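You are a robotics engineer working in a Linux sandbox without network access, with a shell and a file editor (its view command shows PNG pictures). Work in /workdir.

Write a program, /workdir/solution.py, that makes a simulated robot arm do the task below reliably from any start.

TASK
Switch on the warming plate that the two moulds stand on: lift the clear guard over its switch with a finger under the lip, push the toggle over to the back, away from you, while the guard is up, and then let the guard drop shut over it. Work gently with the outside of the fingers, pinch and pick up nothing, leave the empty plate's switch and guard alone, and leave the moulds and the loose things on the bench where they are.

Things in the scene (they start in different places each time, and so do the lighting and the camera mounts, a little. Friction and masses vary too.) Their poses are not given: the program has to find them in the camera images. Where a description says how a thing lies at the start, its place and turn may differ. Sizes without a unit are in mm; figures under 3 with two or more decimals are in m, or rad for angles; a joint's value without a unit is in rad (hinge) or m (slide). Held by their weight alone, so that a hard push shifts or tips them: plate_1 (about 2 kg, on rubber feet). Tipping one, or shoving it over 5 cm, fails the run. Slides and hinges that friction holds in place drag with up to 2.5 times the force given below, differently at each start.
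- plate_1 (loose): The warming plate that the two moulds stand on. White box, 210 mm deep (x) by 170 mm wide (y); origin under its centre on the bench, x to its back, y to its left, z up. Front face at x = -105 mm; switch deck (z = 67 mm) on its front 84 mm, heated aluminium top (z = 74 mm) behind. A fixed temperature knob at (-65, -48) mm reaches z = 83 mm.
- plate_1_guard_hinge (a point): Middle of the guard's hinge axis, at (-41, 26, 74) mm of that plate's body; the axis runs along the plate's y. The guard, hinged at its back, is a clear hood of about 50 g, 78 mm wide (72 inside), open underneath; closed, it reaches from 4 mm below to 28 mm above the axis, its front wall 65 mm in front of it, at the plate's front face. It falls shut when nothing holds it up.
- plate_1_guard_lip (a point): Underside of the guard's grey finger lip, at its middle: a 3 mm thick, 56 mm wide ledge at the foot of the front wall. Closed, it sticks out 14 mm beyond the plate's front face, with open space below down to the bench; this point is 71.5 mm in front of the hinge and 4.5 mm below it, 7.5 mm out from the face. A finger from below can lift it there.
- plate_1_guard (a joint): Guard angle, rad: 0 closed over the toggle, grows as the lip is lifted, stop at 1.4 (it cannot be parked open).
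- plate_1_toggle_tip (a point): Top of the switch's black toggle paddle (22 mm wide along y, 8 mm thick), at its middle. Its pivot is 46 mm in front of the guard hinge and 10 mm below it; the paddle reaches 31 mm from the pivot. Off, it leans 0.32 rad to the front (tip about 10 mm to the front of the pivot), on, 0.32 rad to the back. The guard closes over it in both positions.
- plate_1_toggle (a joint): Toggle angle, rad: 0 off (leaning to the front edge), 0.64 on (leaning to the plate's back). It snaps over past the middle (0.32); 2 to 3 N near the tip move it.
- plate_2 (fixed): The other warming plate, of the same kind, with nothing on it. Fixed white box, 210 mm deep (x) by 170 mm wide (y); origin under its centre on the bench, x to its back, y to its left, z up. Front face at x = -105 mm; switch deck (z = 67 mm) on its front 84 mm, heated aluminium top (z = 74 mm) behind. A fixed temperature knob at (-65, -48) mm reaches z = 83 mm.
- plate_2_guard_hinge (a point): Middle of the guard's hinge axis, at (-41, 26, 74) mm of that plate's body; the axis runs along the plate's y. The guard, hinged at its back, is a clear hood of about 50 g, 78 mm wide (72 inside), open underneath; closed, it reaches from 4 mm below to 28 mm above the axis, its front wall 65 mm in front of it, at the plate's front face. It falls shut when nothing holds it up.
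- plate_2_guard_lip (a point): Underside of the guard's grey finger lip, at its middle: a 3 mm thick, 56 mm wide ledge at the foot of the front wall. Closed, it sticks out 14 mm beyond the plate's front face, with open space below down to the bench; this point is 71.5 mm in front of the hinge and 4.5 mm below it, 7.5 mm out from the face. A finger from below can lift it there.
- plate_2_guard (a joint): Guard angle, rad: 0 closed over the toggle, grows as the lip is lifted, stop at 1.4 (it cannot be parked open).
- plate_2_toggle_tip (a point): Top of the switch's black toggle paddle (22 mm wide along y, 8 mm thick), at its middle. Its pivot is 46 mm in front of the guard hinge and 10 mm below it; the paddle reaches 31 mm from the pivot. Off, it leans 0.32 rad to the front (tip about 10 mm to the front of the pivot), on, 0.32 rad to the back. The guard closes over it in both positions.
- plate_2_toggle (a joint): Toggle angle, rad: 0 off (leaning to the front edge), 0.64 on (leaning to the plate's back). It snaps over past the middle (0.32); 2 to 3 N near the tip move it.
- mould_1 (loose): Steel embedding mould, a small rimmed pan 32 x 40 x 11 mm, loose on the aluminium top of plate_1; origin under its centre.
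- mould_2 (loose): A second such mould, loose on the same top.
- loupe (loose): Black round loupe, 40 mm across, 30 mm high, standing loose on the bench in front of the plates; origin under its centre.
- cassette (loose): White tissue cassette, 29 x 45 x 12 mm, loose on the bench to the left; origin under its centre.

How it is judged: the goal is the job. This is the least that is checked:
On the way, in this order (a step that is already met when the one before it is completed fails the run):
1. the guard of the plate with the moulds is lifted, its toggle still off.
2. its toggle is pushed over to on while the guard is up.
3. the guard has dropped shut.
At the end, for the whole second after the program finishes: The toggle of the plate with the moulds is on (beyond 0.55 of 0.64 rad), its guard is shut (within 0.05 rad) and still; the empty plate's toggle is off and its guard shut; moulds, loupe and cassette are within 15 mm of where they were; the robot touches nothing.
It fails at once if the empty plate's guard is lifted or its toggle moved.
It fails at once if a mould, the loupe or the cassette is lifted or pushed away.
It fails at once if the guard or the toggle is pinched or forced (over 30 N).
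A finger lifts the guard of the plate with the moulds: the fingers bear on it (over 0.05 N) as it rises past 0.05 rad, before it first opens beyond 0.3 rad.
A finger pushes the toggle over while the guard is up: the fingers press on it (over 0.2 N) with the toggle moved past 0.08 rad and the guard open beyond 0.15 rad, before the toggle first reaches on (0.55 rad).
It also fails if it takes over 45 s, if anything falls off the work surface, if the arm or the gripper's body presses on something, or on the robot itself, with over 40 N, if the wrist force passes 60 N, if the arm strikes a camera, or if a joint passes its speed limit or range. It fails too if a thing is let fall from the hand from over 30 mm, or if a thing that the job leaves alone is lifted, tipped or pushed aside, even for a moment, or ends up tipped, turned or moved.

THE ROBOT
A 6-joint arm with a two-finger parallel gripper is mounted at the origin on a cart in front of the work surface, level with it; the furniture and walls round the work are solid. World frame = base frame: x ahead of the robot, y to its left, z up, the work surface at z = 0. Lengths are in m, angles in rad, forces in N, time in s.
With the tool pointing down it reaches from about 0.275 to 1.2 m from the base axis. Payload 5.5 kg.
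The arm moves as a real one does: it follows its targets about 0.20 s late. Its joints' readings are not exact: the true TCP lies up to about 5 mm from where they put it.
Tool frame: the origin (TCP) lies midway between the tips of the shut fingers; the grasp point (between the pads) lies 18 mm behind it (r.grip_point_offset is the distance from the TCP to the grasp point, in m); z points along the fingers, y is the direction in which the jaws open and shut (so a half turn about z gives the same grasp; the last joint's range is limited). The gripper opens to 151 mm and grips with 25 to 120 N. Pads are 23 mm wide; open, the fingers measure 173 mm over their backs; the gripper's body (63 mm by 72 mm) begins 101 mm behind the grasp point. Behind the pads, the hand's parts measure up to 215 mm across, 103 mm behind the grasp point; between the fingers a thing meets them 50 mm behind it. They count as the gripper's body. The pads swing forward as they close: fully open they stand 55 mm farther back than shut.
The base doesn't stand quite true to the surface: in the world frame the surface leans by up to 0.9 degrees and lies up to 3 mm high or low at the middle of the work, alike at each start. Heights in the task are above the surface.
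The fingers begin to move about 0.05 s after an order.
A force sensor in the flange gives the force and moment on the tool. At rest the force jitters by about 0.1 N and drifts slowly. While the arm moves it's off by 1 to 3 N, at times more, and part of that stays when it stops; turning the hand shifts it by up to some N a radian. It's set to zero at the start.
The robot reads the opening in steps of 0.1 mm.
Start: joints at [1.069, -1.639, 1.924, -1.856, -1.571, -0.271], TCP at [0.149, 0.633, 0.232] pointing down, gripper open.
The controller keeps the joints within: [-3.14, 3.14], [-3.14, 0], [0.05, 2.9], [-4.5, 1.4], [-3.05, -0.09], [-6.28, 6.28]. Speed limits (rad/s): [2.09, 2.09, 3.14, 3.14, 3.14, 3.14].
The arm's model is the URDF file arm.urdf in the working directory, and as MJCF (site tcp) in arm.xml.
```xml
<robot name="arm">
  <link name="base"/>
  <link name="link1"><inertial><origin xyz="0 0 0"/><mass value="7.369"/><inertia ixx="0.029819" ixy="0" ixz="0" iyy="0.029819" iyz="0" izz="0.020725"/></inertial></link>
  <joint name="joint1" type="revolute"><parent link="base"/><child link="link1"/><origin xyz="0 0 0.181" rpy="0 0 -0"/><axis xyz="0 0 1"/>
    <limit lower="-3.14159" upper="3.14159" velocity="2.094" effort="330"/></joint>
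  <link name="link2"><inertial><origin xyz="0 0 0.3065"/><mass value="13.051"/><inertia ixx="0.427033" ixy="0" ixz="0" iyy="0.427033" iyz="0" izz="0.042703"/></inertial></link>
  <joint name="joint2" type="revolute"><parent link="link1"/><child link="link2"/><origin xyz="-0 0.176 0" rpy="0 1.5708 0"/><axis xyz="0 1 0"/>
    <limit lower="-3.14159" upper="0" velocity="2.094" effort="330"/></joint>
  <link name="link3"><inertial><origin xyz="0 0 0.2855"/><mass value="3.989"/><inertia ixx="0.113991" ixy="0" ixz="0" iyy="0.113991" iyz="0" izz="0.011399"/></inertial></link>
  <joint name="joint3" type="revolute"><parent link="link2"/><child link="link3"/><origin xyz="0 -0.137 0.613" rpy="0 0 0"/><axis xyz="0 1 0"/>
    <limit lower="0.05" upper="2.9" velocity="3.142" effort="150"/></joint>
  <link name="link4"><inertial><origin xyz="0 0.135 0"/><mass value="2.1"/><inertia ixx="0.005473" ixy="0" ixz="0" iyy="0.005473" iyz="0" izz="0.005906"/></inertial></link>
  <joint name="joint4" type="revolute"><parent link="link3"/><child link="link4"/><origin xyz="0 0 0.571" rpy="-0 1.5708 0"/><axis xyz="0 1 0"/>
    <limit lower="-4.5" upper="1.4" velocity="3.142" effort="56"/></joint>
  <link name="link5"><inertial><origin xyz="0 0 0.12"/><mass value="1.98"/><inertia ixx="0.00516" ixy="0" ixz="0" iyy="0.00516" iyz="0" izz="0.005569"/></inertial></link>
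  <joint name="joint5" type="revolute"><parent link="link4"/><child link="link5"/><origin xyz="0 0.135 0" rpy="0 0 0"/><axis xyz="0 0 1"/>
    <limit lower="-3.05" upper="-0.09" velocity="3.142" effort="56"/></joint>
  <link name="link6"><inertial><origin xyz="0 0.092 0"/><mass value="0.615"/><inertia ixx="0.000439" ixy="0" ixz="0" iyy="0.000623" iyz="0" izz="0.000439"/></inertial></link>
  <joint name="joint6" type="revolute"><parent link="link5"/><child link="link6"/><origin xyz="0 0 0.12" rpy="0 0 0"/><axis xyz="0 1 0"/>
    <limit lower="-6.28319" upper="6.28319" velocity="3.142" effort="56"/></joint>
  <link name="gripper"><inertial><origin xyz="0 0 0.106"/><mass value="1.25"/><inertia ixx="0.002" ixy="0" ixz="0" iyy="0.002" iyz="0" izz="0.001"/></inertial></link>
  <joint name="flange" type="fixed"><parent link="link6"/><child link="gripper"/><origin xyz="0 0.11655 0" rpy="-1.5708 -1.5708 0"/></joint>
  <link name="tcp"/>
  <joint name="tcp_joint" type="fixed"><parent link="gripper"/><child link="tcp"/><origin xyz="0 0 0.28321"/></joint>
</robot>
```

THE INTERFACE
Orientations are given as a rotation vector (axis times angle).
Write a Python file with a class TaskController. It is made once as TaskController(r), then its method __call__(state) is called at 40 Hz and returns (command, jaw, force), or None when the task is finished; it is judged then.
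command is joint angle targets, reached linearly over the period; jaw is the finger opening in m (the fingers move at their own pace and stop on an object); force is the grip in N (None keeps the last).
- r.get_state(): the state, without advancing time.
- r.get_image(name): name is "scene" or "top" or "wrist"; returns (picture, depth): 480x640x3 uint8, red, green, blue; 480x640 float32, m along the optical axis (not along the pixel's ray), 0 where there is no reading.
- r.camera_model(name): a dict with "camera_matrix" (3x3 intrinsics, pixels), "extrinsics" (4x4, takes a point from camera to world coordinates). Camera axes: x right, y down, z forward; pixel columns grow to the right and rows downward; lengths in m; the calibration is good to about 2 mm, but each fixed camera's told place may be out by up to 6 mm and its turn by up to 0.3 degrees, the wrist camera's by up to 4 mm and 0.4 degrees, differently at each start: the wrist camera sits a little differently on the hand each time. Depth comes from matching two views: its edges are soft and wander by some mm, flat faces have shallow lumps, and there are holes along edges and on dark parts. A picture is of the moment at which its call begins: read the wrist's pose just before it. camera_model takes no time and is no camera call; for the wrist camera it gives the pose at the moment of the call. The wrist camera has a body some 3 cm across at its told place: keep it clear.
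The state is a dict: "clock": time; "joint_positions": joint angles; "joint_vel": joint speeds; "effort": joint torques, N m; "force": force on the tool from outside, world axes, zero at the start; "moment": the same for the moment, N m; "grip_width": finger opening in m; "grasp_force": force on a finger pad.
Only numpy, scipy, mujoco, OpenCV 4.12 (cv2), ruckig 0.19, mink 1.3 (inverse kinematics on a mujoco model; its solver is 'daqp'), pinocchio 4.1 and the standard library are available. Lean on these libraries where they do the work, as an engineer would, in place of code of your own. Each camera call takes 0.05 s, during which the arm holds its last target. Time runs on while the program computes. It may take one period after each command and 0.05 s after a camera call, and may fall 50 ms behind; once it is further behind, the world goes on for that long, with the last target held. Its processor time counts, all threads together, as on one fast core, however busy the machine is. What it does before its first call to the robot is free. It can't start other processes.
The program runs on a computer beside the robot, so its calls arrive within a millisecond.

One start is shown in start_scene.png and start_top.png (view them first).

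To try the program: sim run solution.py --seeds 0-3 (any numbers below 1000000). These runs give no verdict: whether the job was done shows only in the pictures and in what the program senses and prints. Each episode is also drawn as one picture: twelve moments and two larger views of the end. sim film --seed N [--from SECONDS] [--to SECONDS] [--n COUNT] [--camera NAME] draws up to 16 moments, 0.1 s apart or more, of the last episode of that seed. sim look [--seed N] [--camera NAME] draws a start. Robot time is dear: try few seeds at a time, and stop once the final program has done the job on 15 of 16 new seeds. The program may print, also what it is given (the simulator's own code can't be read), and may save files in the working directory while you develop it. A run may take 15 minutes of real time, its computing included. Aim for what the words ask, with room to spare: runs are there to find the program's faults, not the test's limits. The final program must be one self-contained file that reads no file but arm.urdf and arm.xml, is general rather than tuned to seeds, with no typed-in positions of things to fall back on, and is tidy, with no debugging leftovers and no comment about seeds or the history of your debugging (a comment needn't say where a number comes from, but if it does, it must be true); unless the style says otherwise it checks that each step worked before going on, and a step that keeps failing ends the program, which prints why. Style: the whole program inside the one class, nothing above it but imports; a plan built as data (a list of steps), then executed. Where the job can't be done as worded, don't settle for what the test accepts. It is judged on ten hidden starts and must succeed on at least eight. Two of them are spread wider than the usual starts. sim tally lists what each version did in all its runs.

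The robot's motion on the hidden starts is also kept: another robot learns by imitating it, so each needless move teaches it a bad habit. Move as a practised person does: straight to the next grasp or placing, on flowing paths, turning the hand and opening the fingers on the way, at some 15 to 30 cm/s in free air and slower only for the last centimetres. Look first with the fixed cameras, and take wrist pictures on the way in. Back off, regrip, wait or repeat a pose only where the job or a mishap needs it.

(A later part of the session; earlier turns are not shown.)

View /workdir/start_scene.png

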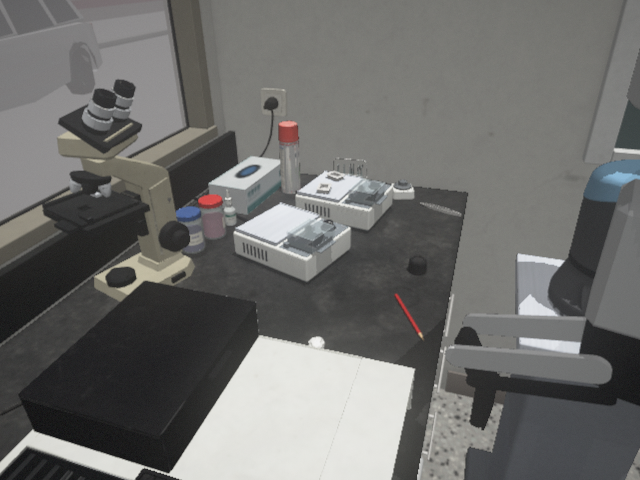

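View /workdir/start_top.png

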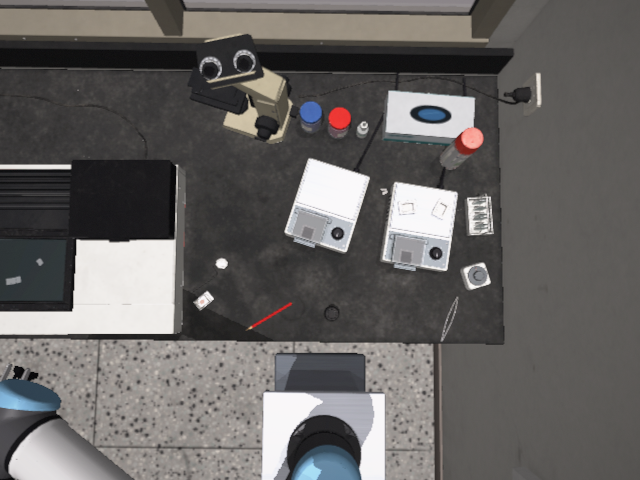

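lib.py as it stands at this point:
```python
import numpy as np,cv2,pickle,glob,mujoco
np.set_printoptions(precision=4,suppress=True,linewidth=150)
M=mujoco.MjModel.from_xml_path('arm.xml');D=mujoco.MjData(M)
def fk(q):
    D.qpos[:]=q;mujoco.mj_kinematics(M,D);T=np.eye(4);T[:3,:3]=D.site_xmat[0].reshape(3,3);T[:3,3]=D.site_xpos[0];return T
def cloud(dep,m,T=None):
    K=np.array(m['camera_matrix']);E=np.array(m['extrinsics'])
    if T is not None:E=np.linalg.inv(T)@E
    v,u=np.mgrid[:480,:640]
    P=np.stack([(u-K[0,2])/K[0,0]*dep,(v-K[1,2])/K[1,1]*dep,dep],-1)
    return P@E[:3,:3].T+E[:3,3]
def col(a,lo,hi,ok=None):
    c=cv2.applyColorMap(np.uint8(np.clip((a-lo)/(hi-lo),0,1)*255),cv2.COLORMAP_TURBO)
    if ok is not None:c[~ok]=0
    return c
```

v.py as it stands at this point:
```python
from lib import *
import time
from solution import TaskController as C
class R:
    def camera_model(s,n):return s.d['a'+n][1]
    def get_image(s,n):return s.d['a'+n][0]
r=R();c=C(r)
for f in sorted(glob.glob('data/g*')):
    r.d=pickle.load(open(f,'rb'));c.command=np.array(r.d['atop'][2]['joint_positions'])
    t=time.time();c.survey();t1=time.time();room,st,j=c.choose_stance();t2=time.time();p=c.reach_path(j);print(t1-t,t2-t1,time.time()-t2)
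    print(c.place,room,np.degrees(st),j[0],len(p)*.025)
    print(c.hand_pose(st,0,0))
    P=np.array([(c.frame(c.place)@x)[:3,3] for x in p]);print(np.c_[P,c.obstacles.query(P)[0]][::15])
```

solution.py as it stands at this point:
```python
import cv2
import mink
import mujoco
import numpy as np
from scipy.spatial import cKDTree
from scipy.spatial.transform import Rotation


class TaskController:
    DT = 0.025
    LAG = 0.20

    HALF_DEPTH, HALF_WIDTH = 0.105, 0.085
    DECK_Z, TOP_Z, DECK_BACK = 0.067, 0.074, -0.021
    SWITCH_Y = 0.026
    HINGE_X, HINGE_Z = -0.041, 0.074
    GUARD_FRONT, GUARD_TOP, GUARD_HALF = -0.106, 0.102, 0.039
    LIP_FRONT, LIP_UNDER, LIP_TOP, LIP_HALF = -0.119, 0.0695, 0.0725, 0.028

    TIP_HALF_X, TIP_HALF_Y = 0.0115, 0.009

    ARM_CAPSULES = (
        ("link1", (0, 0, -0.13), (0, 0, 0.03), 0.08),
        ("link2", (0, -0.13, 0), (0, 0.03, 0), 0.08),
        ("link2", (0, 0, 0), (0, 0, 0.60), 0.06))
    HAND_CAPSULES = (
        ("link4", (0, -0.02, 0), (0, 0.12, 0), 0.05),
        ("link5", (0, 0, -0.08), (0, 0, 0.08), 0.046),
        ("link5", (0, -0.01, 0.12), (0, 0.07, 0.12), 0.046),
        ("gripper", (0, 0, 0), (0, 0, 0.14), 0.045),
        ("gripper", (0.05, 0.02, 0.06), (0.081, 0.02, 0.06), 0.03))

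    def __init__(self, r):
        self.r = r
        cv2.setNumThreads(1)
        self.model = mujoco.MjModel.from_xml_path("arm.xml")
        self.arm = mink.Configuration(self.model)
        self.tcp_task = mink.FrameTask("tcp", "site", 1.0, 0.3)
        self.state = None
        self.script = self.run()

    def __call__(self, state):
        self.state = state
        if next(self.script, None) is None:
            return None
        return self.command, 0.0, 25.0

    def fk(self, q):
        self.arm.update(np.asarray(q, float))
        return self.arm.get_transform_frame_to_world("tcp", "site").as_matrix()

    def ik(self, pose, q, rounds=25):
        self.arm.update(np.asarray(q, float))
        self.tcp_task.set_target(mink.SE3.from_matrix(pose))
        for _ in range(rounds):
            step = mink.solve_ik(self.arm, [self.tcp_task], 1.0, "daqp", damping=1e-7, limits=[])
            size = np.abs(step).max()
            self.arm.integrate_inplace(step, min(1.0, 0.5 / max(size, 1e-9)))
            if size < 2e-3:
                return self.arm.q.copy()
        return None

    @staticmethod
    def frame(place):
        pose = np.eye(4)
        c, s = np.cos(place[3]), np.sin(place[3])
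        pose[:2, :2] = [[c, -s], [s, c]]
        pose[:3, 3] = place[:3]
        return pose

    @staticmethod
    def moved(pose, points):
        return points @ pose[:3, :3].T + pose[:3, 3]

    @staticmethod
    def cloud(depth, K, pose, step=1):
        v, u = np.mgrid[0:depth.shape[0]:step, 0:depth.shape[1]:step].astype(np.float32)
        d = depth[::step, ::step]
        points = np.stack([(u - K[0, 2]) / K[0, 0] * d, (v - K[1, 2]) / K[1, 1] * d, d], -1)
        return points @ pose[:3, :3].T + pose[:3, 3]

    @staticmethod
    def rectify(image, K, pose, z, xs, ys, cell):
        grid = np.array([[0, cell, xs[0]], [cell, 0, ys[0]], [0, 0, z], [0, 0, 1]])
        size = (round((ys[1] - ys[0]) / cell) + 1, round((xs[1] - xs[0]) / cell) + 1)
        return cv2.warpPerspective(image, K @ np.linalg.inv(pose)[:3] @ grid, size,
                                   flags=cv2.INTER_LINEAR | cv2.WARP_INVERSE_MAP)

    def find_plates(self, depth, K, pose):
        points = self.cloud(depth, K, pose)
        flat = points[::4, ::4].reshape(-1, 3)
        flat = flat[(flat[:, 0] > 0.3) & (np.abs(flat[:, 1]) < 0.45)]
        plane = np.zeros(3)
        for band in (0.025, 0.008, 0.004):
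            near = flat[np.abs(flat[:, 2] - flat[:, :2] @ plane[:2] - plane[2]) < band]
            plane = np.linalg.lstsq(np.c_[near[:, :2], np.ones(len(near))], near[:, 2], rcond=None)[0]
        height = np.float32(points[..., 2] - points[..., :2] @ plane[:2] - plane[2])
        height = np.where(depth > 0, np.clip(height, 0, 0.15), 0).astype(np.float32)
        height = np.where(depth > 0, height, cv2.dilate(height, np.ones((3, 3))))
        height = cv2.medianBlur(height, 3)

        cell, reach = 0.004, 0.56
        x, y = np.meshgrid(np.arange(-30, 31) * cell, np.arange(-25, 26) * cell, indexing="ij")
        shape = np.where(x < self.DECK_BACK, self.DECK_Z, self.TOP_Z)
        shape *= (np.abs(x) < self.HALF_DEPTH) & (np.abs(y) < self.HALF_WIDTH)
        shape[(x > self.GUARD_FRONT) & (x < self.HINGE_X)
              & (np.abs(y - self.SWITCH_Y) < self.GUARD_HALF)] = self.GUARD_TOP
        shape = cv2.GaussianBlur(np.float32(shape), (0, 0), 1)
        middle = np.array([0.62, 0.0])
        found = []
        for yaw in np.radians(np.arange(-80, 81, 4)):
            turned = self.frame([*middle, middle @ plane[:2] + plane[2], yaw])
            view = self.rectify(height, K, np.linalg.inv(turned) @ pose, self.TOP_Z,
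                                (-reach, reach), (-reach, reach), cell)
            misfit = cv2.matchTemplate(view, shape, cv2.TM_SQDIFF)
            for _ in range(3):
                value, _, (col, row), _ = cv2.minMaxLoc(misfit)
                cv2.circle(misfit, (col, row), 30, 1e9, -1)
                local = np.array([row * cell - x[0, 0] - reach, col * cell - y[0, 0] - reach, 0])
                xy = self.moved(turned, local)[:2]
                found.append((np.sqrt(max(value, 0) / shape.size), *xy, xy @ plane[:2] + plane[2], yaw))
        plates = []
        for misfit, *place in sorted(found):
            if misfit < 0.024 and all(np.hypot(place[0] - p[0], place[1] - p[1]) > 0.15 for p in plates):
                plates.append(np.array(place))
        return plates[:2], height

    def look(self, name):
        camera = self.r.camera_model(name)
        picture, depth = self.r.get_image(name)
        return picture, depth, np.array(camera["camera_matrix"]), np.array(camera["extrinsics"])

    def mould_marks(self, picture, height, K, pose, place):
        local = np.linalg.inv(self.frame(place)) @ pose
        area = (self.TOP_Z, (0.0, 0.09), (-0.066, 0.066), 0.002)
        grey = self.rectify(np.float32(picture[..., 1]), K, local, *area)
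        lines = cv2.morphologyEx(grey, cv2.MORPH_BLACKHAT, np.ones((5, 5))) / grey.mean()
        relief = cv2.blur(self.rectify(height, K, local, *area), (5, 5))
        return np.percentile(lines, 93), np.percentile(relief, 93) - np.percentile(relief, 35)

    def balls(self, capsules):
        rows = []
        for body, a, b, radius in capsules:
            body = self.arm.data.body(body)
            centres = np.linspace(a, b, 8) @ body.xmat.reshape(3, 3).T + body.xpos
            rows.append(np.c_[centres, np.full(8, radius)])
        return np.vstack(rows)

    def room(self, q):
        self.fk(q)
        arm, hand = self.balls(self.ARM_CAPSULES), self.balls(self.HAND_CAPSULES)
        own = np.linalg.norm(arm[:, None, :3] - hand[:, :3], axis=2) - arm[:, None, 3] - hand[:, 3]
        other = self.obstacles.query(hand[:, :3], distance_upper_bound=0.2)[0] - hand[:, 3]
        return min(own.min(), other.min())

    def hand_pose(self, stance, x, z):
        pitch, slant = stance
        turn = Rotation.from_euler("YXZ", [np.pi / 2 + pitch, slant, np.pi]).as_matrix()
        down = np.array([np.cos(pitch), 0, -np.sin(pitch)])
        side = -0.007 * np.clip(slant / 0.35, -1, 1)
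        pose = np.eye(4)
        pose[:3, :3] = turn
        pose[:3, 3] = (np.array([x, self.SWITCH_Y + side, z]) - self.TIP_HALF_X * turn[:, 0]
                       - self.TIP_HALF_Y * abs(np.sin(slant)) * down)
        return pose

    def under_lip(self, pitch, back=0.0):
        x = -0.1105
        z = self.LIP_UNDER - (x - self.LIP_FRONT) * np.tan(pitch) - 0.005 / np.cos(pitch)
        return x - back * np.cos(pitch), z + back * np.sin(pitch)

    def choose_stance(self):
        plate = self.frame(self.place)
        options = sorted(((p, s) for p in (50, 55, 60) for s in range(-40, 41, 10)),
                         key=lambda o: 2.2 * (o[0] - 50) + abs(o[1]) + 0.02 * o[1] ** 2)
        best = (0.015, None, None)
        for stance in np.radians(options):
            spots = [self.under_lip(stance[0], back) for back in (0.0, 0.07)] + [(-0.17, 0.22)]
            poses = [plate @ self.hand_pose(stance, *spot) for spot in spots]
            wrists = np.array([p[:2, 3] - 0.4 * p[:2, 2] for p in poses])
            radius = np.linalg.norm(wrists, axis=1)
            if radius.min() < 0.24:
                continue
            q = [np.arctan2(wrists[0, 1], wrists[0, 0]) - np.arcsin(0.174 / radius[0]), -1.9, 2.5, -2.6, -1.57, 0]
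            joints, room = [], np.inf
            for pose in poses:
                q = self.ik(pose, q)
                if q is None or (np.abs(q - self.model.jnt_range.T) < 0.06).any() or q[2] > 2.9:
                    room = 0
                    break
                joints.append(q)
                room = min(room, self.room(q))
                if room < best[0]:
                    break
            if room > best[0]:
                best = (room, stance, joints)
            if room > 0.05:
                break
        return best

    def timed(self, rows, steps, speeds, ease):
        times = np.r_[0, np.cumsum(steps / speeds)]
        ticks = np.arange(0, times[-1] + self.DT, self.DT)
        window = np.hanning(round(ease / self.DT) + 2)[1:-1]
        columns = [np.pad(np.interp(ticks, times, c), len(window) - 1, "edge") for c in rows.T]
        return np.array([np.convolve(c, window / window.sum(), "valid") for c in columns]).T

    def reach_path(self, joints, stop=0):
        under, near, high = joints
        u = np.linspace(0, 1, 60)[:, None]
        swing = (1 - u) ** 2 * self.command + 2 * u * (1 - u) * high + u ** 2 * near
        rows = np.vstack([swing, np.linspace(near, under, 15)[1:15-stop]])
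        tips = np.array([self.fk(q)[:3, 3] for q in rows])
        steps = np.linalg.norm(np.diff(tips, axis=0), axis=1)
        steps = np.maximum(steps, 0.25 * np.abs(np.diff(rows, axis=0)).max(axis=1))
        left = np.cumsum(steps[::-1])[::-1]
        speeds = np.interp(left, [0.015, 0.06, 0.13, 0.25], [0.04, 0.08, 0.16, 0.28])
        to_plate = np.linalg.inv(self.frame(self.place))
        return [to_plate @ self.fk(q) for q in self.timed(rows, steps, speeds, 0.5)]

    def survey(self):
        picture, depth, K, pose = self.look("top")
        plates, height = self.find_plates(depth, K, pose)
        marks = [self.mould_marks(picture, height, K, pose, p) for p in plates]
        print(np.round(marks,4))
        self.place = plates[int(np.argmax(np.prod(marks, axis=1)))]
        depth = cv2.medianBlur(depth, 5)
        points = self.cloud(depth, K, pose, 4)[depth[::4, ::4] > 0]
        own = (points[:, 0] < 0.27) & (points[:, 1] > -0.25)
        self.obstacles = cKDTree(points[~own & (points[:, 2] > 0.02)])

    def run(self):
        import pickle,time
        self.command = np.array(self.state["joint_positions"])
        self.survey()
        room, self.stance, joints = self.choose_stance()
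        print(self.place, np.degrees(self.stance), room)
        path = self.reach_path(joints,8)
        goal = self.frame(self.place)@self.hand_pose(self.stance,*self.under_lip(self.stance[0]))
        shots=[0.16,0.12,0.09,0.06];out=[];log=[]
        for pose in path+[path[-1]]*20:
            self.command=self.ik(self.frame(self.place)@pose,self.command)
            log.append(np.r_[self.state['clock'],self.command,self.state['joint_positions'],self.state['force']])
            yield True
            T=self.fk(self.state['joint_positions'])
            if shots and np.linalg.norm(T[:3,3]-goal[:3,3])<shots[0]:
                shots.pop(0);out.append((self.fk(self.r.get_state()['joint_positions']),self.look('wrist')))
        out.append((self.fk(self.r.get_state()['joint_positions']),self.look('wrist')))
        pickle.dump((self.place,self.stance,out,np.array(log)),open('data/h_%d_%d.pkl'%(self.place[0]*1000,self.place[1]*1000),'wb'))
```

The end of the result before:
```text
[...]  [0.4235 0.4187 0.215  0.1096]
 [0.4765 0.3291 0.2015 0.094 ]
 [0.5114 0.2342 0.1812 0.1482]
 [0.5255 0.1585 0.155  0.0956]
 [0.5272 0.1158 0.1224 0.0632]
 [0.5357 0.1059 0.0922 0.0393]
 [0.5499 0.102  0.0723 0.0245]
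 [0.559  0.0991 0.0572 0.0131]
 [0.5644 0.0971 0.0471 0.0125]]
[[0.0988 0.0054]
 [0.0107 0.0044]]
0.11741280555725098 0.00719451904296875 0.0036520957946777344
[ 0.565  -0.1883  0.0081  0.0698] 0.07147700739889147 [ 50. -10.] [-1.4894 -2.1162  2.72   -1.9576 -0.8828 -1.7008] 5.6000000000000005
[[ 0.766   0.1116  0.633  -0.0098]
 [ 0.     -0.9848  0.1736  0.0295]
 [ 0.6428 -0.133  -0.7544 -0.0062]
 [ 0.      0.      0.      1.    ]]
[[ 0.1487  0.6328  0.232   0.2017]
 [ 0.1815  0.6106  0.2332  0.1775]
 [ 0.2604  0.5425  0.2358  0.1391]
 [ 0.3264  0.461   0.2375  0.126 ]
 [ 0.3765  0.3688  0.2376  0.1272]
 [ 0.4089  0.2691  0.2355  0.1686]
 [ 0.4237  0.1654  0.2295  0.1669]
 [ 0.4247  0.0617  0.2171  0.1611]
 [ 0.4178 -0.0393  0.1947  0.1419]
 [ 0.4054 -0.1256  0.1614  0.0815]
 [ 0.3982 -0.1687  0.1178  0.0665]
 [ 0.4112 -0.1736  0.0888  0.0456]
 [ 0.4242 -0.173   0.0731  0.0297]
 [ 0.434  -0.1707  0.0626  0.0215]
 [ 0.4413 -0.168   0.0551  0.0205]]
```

```bash
cd /workdir; cp solution.py probe.py; sim run probe.py --seeds 0-2; cat > v.py <<'E'
from lib import *
rows=[]
for f in sorted(glob.glob('data/h_*')):
    place,st,out,log=pickle.load(open(f,'rb'));print(f,len(out))
    r=[]
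    for T,(im,dep,K,E) in [out[1],out[-1]]:
        P=cloud(dep,dict(camera_matrix=K,extrinsics=E))
        r+=[im[:360,60:540,::-1],col(P[...,2]-place[2],0,.12,dep>0)[:360,60:540]]
    rows.append(np.hstack(r))
cv2.imwrite('m.png',np.vstack(rows))
E
python v.py
```

View /workdir/m.png

```text
seed 0: ran (6.16 s, 0.11 s of it while the program computed)
  peaks (forces smoothed over 0.04 s; joint_speed as a share of its limit): {'wrist_N': 1.27, 'joint_speed': 0.17}
  printed:
    [[0.0047 0.004 ]
     [0.1115 0.0079]]
    [ 0.62969934  0.21272029  0.01119768 -0.13962634] [50.  0.] 0.07249399856537292
seed 1: ran (8.14 s, 0.12 s of it while the program computed)
  peaks (forces smoothed over 0.04 s; joint_speed as a share of its limit): {'wrist_N': 1.71, 'joint_speed': 0.3}
  printed:
    [[0.0066 0.003 ]
     [0.1606 0.006 ]]
    [ 6.73819173e-01 -1.63705518e-01 -1.34502642e-04  6.98131701e-01] [50. 10.] 0.052907252198816354
seed 2: ran (7.62 s, 0.12 s of it while the program computed)
  peaks (forces smoothed over 0.04 s; joint_speed as a share of its limit): {'wrist_N': 1.68, 'joint_speed': 0.53}
  printed:
    [[0.0988 0.0054]
     [0.0107 0.0044]]
    [ 0.56500084 -0.18829523  0.00806898  0.06981317] [ 50. -10.] 0.07147700739889147
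seed 0 drawn, picture: /workdir/pics/film_7_0.png
seed 1 drawn, picture: /workdir/pics/film_7_1.png
seed 2 drawn, picture: /workdir/pics/film_7_2.png
3 run
data/h_565_-188.pkl 5
data/h_629_212.pkl 5
data/h_673_-163.pkl 5
```

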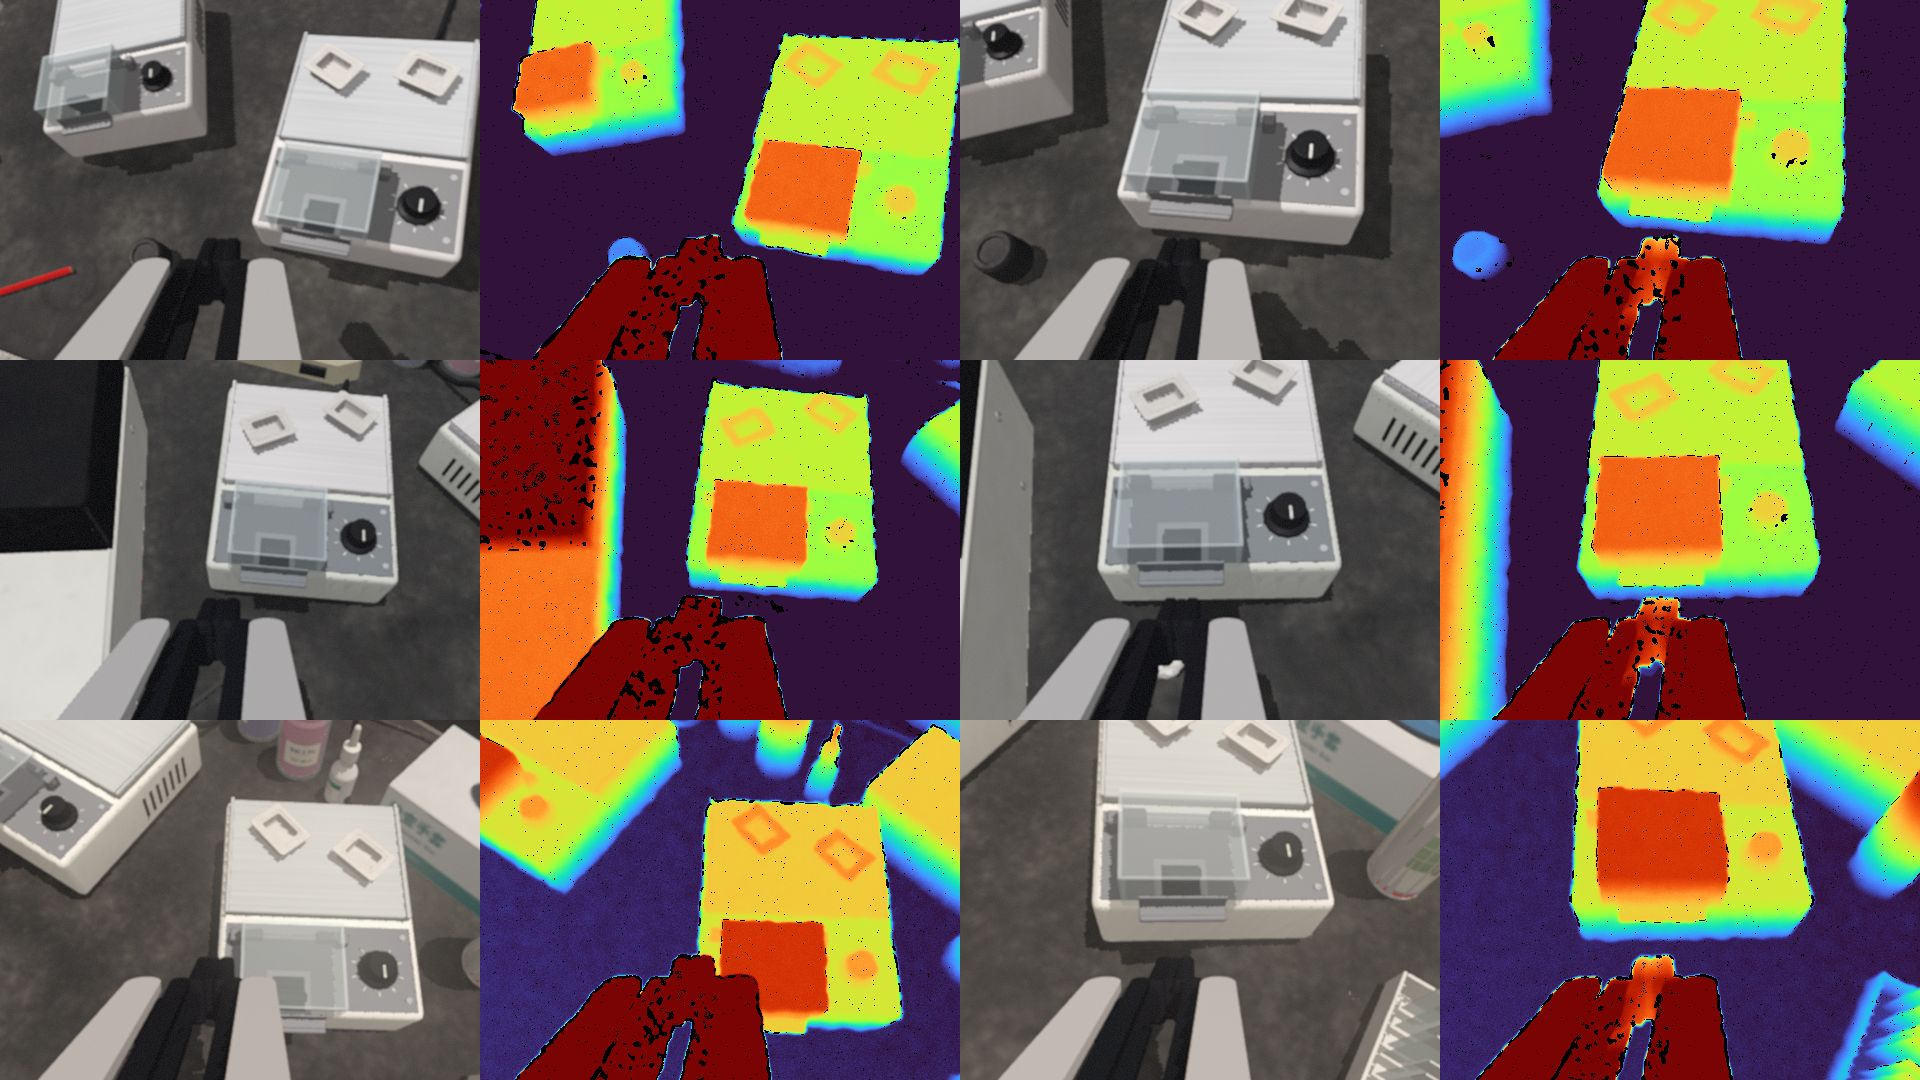

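```bash
cd /workdir; cat > v.py <<'E'
from lib import *
from solution import TaskController as C
c=C(None)
ims=[];prof=[]
shots=[]
for f in sorted(glob.glob('data/g*')):
    (im,dep),m,st=pickle.load(open(f,'rb'))['bwrist'];shots.append((fk(st['joint_positions']),(im,dep,m['camera_matrix'],m['extrinsics'])))
for f in sorted(glob.glob('data/h_*')):
    place,st,out,log=pickle.load(open(f,'rb'));shots.append(out[-1])
    print(f)
    for T,(im,dep,K,E) in out:
        pl=place.copy()
        W=c.cloud(dep,K,E)[dep>.1]
        for it,band in enumerate((.018,.008,.004,.003)):
            P=c.moved(np.linalg.inv(c.frame(pl)),W);x,y,z=P.T
            face=(abs(x+.105)<band)&(z>.02)&(z<.052)&(abs(y)<.065)
            k=np.polyfit(y[face],x[face]+.105,1)
            top=(abs(z-.102)<band)&(x>-.095)&(x<-.05)&(abs(y-.026)<.06)
            dy=np.mean(np.percentile(y[top],[5,95]))-.026
            pl[:3]=c.moved(c.frame(pl),np.array([k[1],dy,np.median(z[top])-.102]));pl[3]-=k[0]
        deck=(x>-.095)&(x<-.03)&(y<-.02)&(y>-.075)&(abs(z-.067)<.005);al=(x>0)&(x<.08)&(abs(y)<.07)&(abs(z-.074)<.005)
        print((c.moved(c.frame(pl),np.array([-.105,.026,.07]))*1e3).round(1),np.degrees(pl[3]).round(2),face.sum(),top.sum(),np.median(z[deck]),np.median(z[al]),np.polyfit(z[face],x[face],1)[0].round(3),(np.linalg.inv(T)@E)[:3,3])
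    img=np.zeros((600,640,3),np.uint8)
    s=P[abs(y-.026)<.02]
    for p in s:cv2.circle(img,(int((p[0]+.15)*5000),int(590-p[2]*5000)),1,(0,255,0))
    px=lambda a,b:(int((a+.15)*5000),int(590-b*5000))
    for a,b in [((-.105,0),(0,.067)),((-.106,.07),(-.041,.102)),((-.119,.0695),(-.105,.0725))]:cv2.rectangle(img,px(*a),px(*b),(0,0,255))
    prof.append(img)
    t=log[:,0];i=len(t)//2
    print('lag',[(log[j,1]-log[j,7])/((log[j+1,7]-log[j-1,7])/(t[j+1]-t[j-1])) for j in (15,25,40,60)],'final',log[-1,1:7]-log[-1,7:13],np.diff(t).max())
for T,(im,dep,K,E) in shots:
    ims.append(cv2.resize(c.rectify(im,K,np.array([[0,0,1,0],[0,-1,0,0],[1,0,0,0],[0,0,0,1.]])@np.linalg.inv(T)@E,.020,(-.17,.02),(-.04,.04),.0003)[::-1,::-1,::-1],(274,640)))
a=np.hstack(ims);b=np.hstack(prof)
cv2.imwrite('m.png',np.vstack([a,b[:,:a.shape[1]]]))
E
python v.py
```

View /workdir/m.png

```text
data/h_565_-188.pkl
[ 457.2 -169.2   70.9] 2.01 592 6078 0.06709308725951883 0.07388874177225006 0.008 [ 0.081   0.0208 -0.2224]
[ 457.3 -170.2   70.6] 2.44 954 5238 0.06712397563253926 0.07389816890794897 0.009 [ 0.081   0.0208 -0.2224]
[ 458.2 -170.6   70.5] 2.21 1595 5147 0.0671217595005417 0.0738745478751057 -0.007 [ 0.0809  0.0209 -0.2224]
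[ 458.3 -171.    70.7] 2.13 2276 6042 0.067048325657836 0.07385708757201388 -0.018 [ 0.081   0.0209 -0.2224]
[ 458.3 -170.9   70.7] 2.08 2374 6927 0.0670146972441554 0.07385280605044389 -0.011 [ 0.081   0.0208 -0.2224]
lag [np.float64(0.37703048015955315), np.float64(0.23364272078503925), np.float64(0.21982783495883074), np.float64(0.22089984143439317)] final [ 0.  0.  0. -0. -0. -0.] 0.2
data/h_629_212.pkl
[526.9 257.4  73.8] -6.74 1009 4086 0.06656072359143346 0.07330356565807873 -0.019 [ 0.0809  0.0208 -0.2223]
[527.2 257.   73.8] -6.66 1271 4505 0.0665894948725531 0.07346059684454408 -0.001 [ 0.081   0.0209 -0.2223]
[527.4 257.1  73.8] -6.52 1634 5102 0.0666380438660018 0.07354458025512095 -0.013 [ 0.081   0.0209 -0.2224]
[527.7 256.8  73.9] -6.79 2191 6135 0.06651899506058663 0.07346414014126747 -0.013 [ 0.081   0.0209 -0.2224]
[527.7 256.6  73.9] -6.62 2342 7128 0.06656702372491773 0.07348489616128825 -0.006 [ 0.081   0.0209 -0.2224]
lag [np.float64(0.374550245769659), np.float64(0.23115448513710374), np.float64(0.2163461524006808), np.float64(0.21176007998019505)] final [ 0.      0.      0.     -0.     -0.     -0.0001] 0.1833
data/h_673_-163.pkl
[ 582.9 -223.9   72.9] 46.9 84 6829 0.06690555529926905 0.07411373140381429 -0.003 [ 0.081   0.0209 -0.2224]
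[ 586.9 -211.5   72.7] 38.18 423 5114 0.06691670727914313 0.07406766750932554 0.011 [ 0.081   0.0209 -0.2224]
[ 588.6 -214.1   72.4] 38.98 1042 5339 0.06700576280458122 0.07398525223587331 0.014 [ 0.081   0.0208 -0.2224]
[ 588.9 -213.6   72.2] 38.33 2567 6186 0.06700426145758294 0.07401892835952537 -0.005 [ 0.0809  0.0209 -0.2223]
[ 589.1 -214.    72.2] 38.45 2810 7218 0.06698168206844908 0.07400656884042399 -0.009 [ 0.081   0.0209 -0.2224]
lag [np.float64(0.3792137852306904), np.float64(0.23152750703731984), np.float64(0.217057010441893), np.float64(0.2165307303916021)] final [ 0.0001  0.0001 -0.     -0.0001  0.     -0.    ] 0.1917
```

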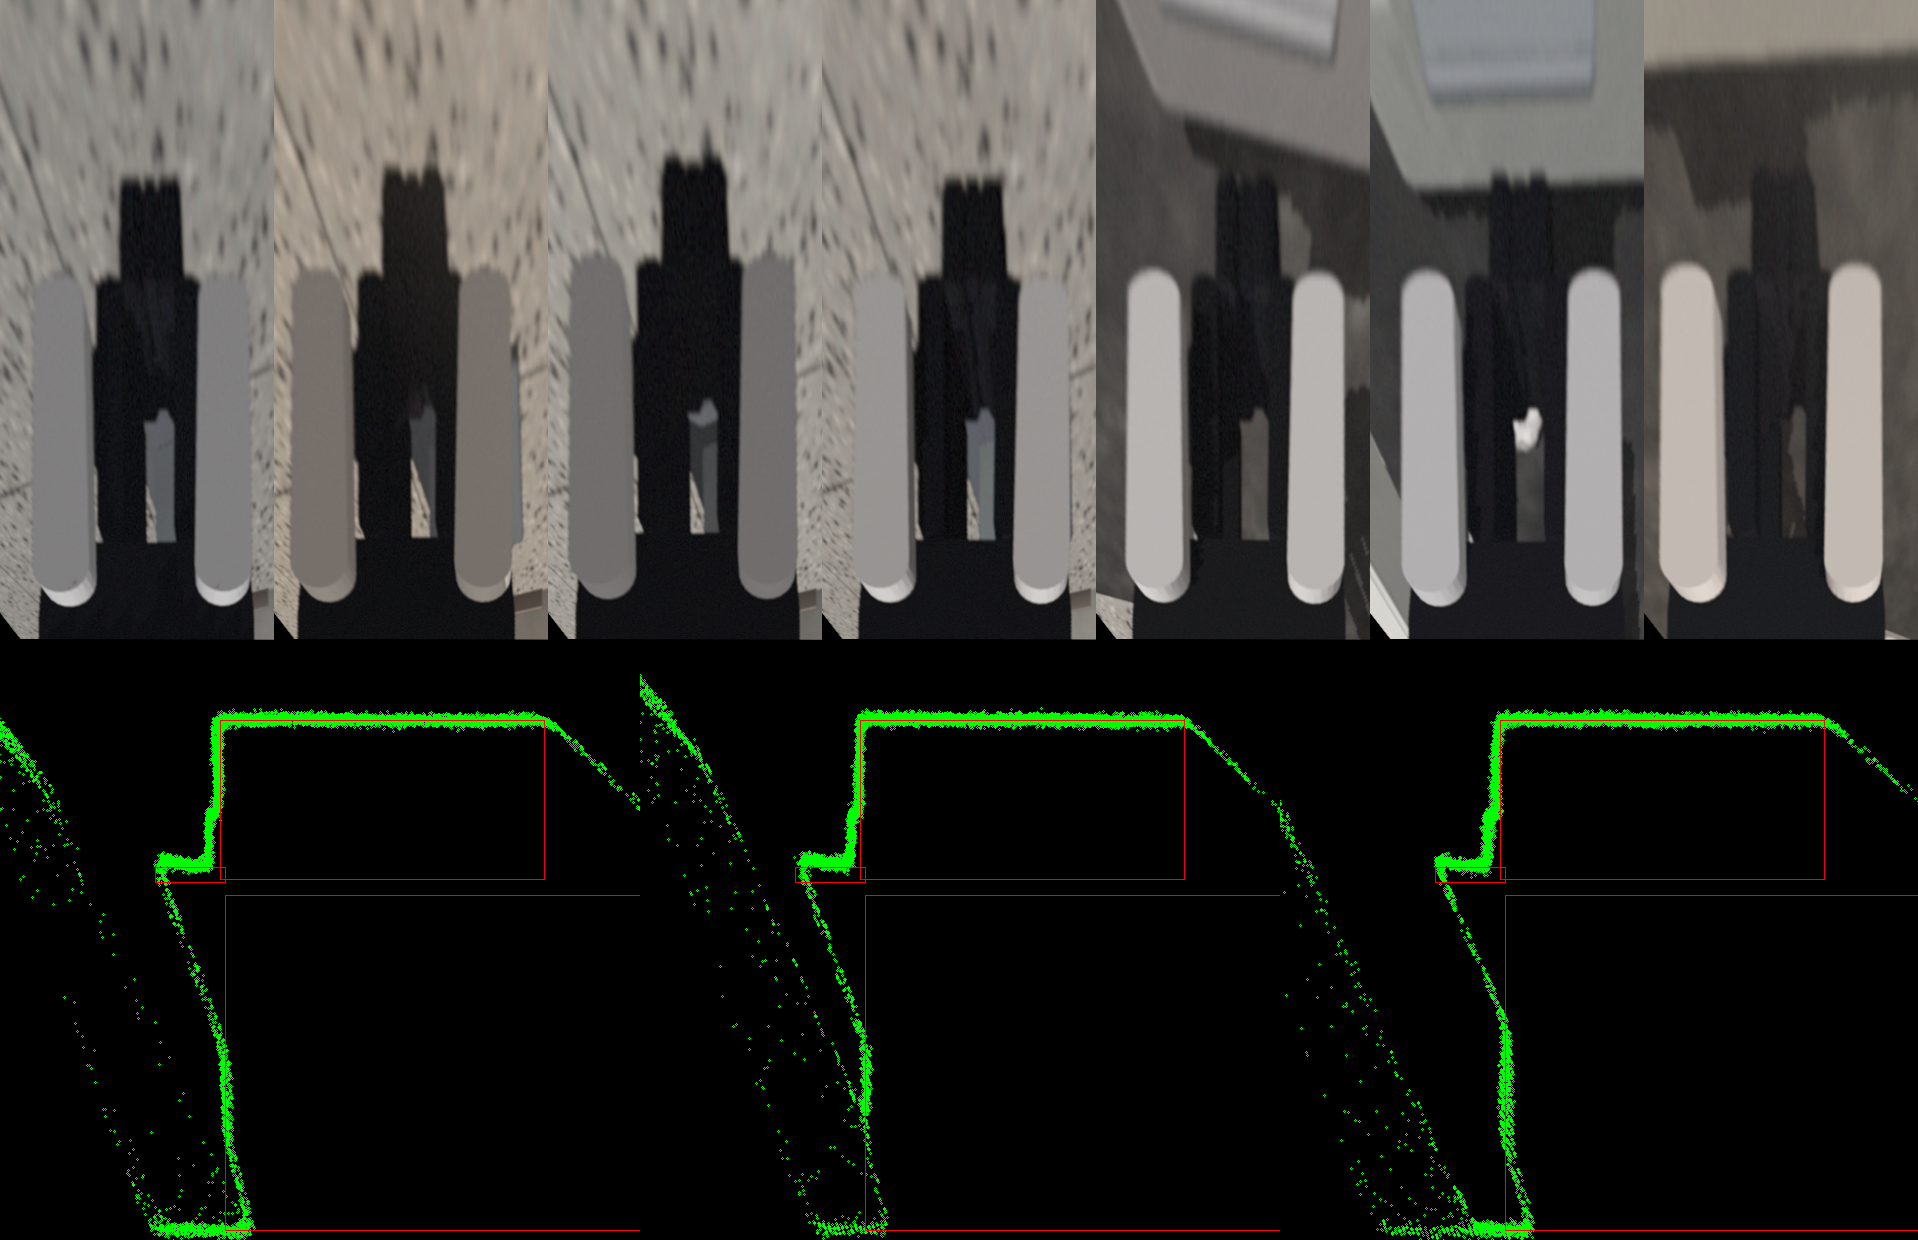

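```bash
cd /workdir; cat > v.py <<'E'
from lib import *
from solution import TaskController as C
c=C(None)
shots=[]
for f in sorted(glob.glob('data/g*')):
    (im,dep),m,st=pickle.load(open(f,'rb'))['bwrist'];shots.append((fk(st['joint_positions']),(im,dep,m['camera_matrix'],m['extrinsics'])))
for f in sorted(glob.glob('data/h_*')):
    place,st,out,log=pickle.load(open(f,'rb'));shots+=out[2:]
S=np.array([[0,0,1,0],[0,-1,0,0],[1,0,0,0],[0,0,0,1.]])
for T,(im,dep,K,E) in shots:
    L=np.linalg.inv(T)@E
    P=c.cloud(dep,K,L,2)[dep[::2,::2]>0];x,y,z=P.T
    l=(z>-.11)&(z<-.075)&(abs(abs(y)-.025)<.006)&(abs(x-.02)<.008)
    top=np.median(x[l])
    f=(z>-.11)&(z<-.075)&(abs(y)<.045)&(abs(x-top)<.0015)
    mid=np.mean(np.percentile(y[f],[15,85]))
    pad=(z>-.035)&(z<-.012)&(abs(y-mid)<.007)&(abs(x-top+.009)<.003)
    px=np.median(x[pad])
    g=np.float32(im[...,1])
    ends=[]
    for s in (-1,1):
        v=c.rectify(g,K,S@L,top,(-.175,-.135),(-mid+s*.024-.003,-mid+s*.024+.003),.0002).mean(1)
        b=np.median(v[-30:]);k=np.median(v[:20]);ends.append(-.175+.0002*np.argmax(v>k+.3*(b-k)))
    v=c.rectify(g,K,S@L,px,(-.03,.02),(-mid+.004,-mid+.008),.0002).mean(1)
    tip=-.03+.0002*np.argmax(v>(v[:20].mean()+v[-40:].mean())/2)
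    print((np.array([top,mid,px,top-px,*ends,tip,tip-np.mean(ends)])*1e3).round(1),round(b),round(k))
E
python v.py
```

```text
[  19.7    1.1   10.4    9.3 -159.8 -159.8   -3.2  156.6] 127 0
[  19.8   -3.1   10.4    9.4 -158.8 -158.6    0.2  158.9] 112 0
[  22.    -0.3   12.6    9.4 -160.2 -160.    -2.4  157.7] 110 0
[  18.6    0.2    9.2    9.5 -158.  -157.6    0.4  158.2] 148 0
[  18.5    0.2    9.4    9.2 -158.  -157.4    2.   159.7] 179 0
[  18.6    0.2    9.4    9.2 -158.  -157.6    0.2  158. ] 180 0
[  18.6    0.     9.1    9.5 -158.  -157.4    4.6  162.3] 180 0
[  19.7    1.    10.4    9.3 -159.6 -159.8    4.2  163.9] 173 0
[  19.7    1.1   10.3    9.4 -159.6 -159.8    9.   168.7] 175 0
[  19.7    0.8   10.6    9.1 -159.6 -159.8   -2.6  157.1] 175 0
[  20.    -3.    10.3    9.7 -159.  -158.8    0.   158.9] 183 0
[  20.    -3.    10.5    9.5 -159.  -158.8   -0.2  158.7] 186 0
[  19.9   -2.9   10.3    9.6 -158.8 -158.8    0.6  159.4] 186 0
```

```bash
cd /workdir; python - <<'E'
s=open('solution.py').read()
s=s[:s.index("    def run(self):")]
s=s.replace("joints, stop=0","joints").replace("[1:15-stop]","[1:]").replace("        print(np.round(marks,4))\n","")
s+='''
    def camera_shift(self, picture, depth, K, mount):
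        x, y, z = self.cloud(depth, K, mount, 2)[depth[::2, ::2] > 0].T
        links = (z > -0.11) & (z < -0.075) & (np.abs(y) < 0.045)
        top = np.median(x[links & (np.abs(np.abs(y) - 0.025) < 0.006) & (np.abs(x - 0.0207) < 0.008)])
        middle = np.percentile(y[links & (np.abs(x - top) < 0.0015)], [15, 85]).mean()
        flat = np.array([[0, 0, 1, 0], [0, -1, 0, 0], [1, 0, 0, 0], [0, 0, 0, 1]]) @ mount
        cell, first = 0.0002, -0.17
        strips = [self.rectify(np.float32(picture[..., 1]), K, flat, top, (first, -0.14),
                               (at - middle - 0.003, at - middle + 0.003), cell).mean(axis=1)
                  for at in (-0.024, 0.0, 0.024)]
        black = np.median(strips[1][60:120])
        end = min(first + cell * np.argmax(s > 0.75 * black + 0.25 * s[-20:].mean()) for s in strips[::2])
        return np.array([0.0207 - top, -middle, -0.1593 - end])

    def wrist_view(self):
        hand = self.fk(self.r.get_state()["joint_positions"])
        picture, depth, K, pose = self.look("wrist")
        mount = np.linalg.inv(hand) @ pose
        if self.shift is None:
            self.shift = self.camera_shift(picture, depth, K, mount)
        mount[:3, 3] += self.shift
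        self.last=(picture, depth, K, hand @ mount, hand)
        return picture, depth, K, hand @ mount

    def fit_plate(self):
        _, depth, K, pose = self.wrist_view()
        points = self.cloud(depth, K, pose, 2)[depth[::2, ::2] > 0]
        place = self.seen.copy()
        local = self.moved(np.linalg.inv(self.frame(place)), points)
        points = points[(np.abs(local - [-0.08, 0, 0.065]) < [0.05, 0.1, 0.06]).all(axis=1)]
        for band in (0.02, 0.01, 0.005, 0.003):
            x, y, z = self.moved(np.linalg.inv(self.frame(place)), points).T
            face = (np.abs(x + self.HALF_DEPTH) < band) & (z > 0.02) & (z < 0.052) & (np.abs(y) < 0.07)
            hood = (np.abs(z - self.GUARD_TOP) < band) & (x > -0.095) & (x < -0.055)
            if face.sum() < 100 or hood.sum() < 300:
                return False
            left = face & (y > np.median(y[face]))
            (xl, yl), (xr, yr) = (np.median([x[m], y[m]], axis=1) for m in (left, face & ~left))
            slope = (xl - xr) / (yl - yr)
            off = [xl - slope * yl + self.HALF_DEPTH, np.percentile(y[hood], [5, 95]).mean() - self.SWITCH_Y,
                   np.median(z[hood]) - self.GUARD_TOP]
            place = np.r_[self.moved(self.frame(place), np.array(off)), place[3] - slope]
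        self.seen = place
        return True

    def stroke(self, spots, speeds):
        spots = np.array([self.spot] + spots)
        self.spot = tuple(spots[-1])
        steps = np.linalg.norm(np.diff(spots, axis=0), axis=1) + 1e-6
        return [self.hand_pose(self.stance, *s) for s in self.timed(spots, steps, np.array(speeds), 0.3)]

    def follow(self, path, looks=(), settle=0.25):
        looks = list(looks)
        for pose in path + [path[-1]] * round(settle / self.DT):
            self.aim += 0.2 * (self.seen - self.aim)
            self.place += 0.2 * (self.aim - self.place)
            self.command = self.ik(self.frame(self.place) @ pose, self.command)
            yield True
            tcp = self.fk(self.state["joint_positions"])[:3, 3]
            if looks and np.linalg.norm(tcp - (self.frame(self.place) @ path[-1])[:3, 3]) < looks[0]:
                looks.pop(0)
                print(self.fit_plate(), self.seen, self.shift)

    def run(self):
        self.command = np.array(self.state["joint_positions"])
        self.shift = None
        self.survey()
        self.seen, self.aim = self.place.copy(), self.place.copy()
        room, self.stance, joints = self.choose_stance()
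        print(self.place, np.degrees(self.stance), room)
        self.spot = self.under_lip(self.stance[0])
        yield from self.follow(self.reach_path(joints), (0.095, 0.05), 0)
        yield from self.follow(self.stroke([(-0.1105, 0.078), (-0.107, 0.088)], [0.05, 0.05]))
        self.wrist_view()
        yield from self.follow(self.stroke([(-0.1, 0.087), (-0.0865, 0.0885)], [0.03, 0.025]), (), 0.35)
        self.wrist_view()
        yield from self.follow(self.stroke([(-0.122, 0.088), (-0.15, 0.11)], [0.06, 0.12]), (), 0.35)
        self.wrist_view()
'''
open('solution.py','w').write(s)
E
cat > wrap.txt <<'E'


_Base = TaskController
class TaskController(_Base):
    def __init__(s, r):
        s.log=[]; s.pics=[]
        super().__init__(r)
    def look(s, name):
        st=s.r.get_state(); o=super().look(name); s.pics.append((name,st['clock'],np.array(st['joint_positions']),o)); return o
    def __call__(s, st):
        import pickle
        o=super().__call__(st)
        s.log.append(np.r_[st['clock'],s.command,st['joint_positions'],st['force']])
        if o is None:
            s.look('wrist'); s.look('scene')
            k='%d'%s.pics[0][3][0].sum(); print('log',k)
            pickle.dump(dict(log=np.array(s.log),pics=s.pics,place=s.place,stance=s.stance,shift=s.shift),open('data/r_%s.pkl'%k,'wb'))
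        return o
E
cat solution.py wrap.txt > dev.py; sim run dev.py --seeds 0-1
```

```text
seed 0: ran (10.1 s)
  peaks (forces smoothed over 0.04 s; joint_speed as a share of its limit): {'wrist_N': 3.76, 'joint_speed': 0.19}
  printed:
    [ 0.62969934  0.21272029  0.01119768 -0.13962634] [50.  0.] 0.07249399856537292
    True [ 0.62957444  0.21913897  0.00419873 -0.11511474] [ 0.00097474 -0.00076573  0.0003    ]
    True [ 0.63005393  0.21928692  0.00425203 -0.11235593] [ 0.00097474 -0.00076573  0.0003    ]
    log 91607551
seed 1: ran (12.17 s, 0.09 s of it while the program computed)
  peaks (forces smoothed over 0.04 s; joint_speed as a share of its limit): {'wrist_N': 3.57, 'joint_speed': 0.3}
  printed:
    [ 6.73819173e-01 -1.63705518e-01 -1.34502642e-04  6.98131701e-01] [50. 10.] 0.052907252198816354
    True [ 0.68678905 -0.16974874  0.00346077  0.69566326] [ 0.00071665  0.00288634 -0.0005    ]
    True [ 0.68925211 -0.17113795  0.00343549  0.6682831 ] [ 0.00071665  0.00288634 -0.0005    ]
    log 93600576
seed 0 drawn, picture: /workdir/pics/film_9_0.png
seed 1 drawn, picture: /workdir/pics/film_9_1.png
2 run
```

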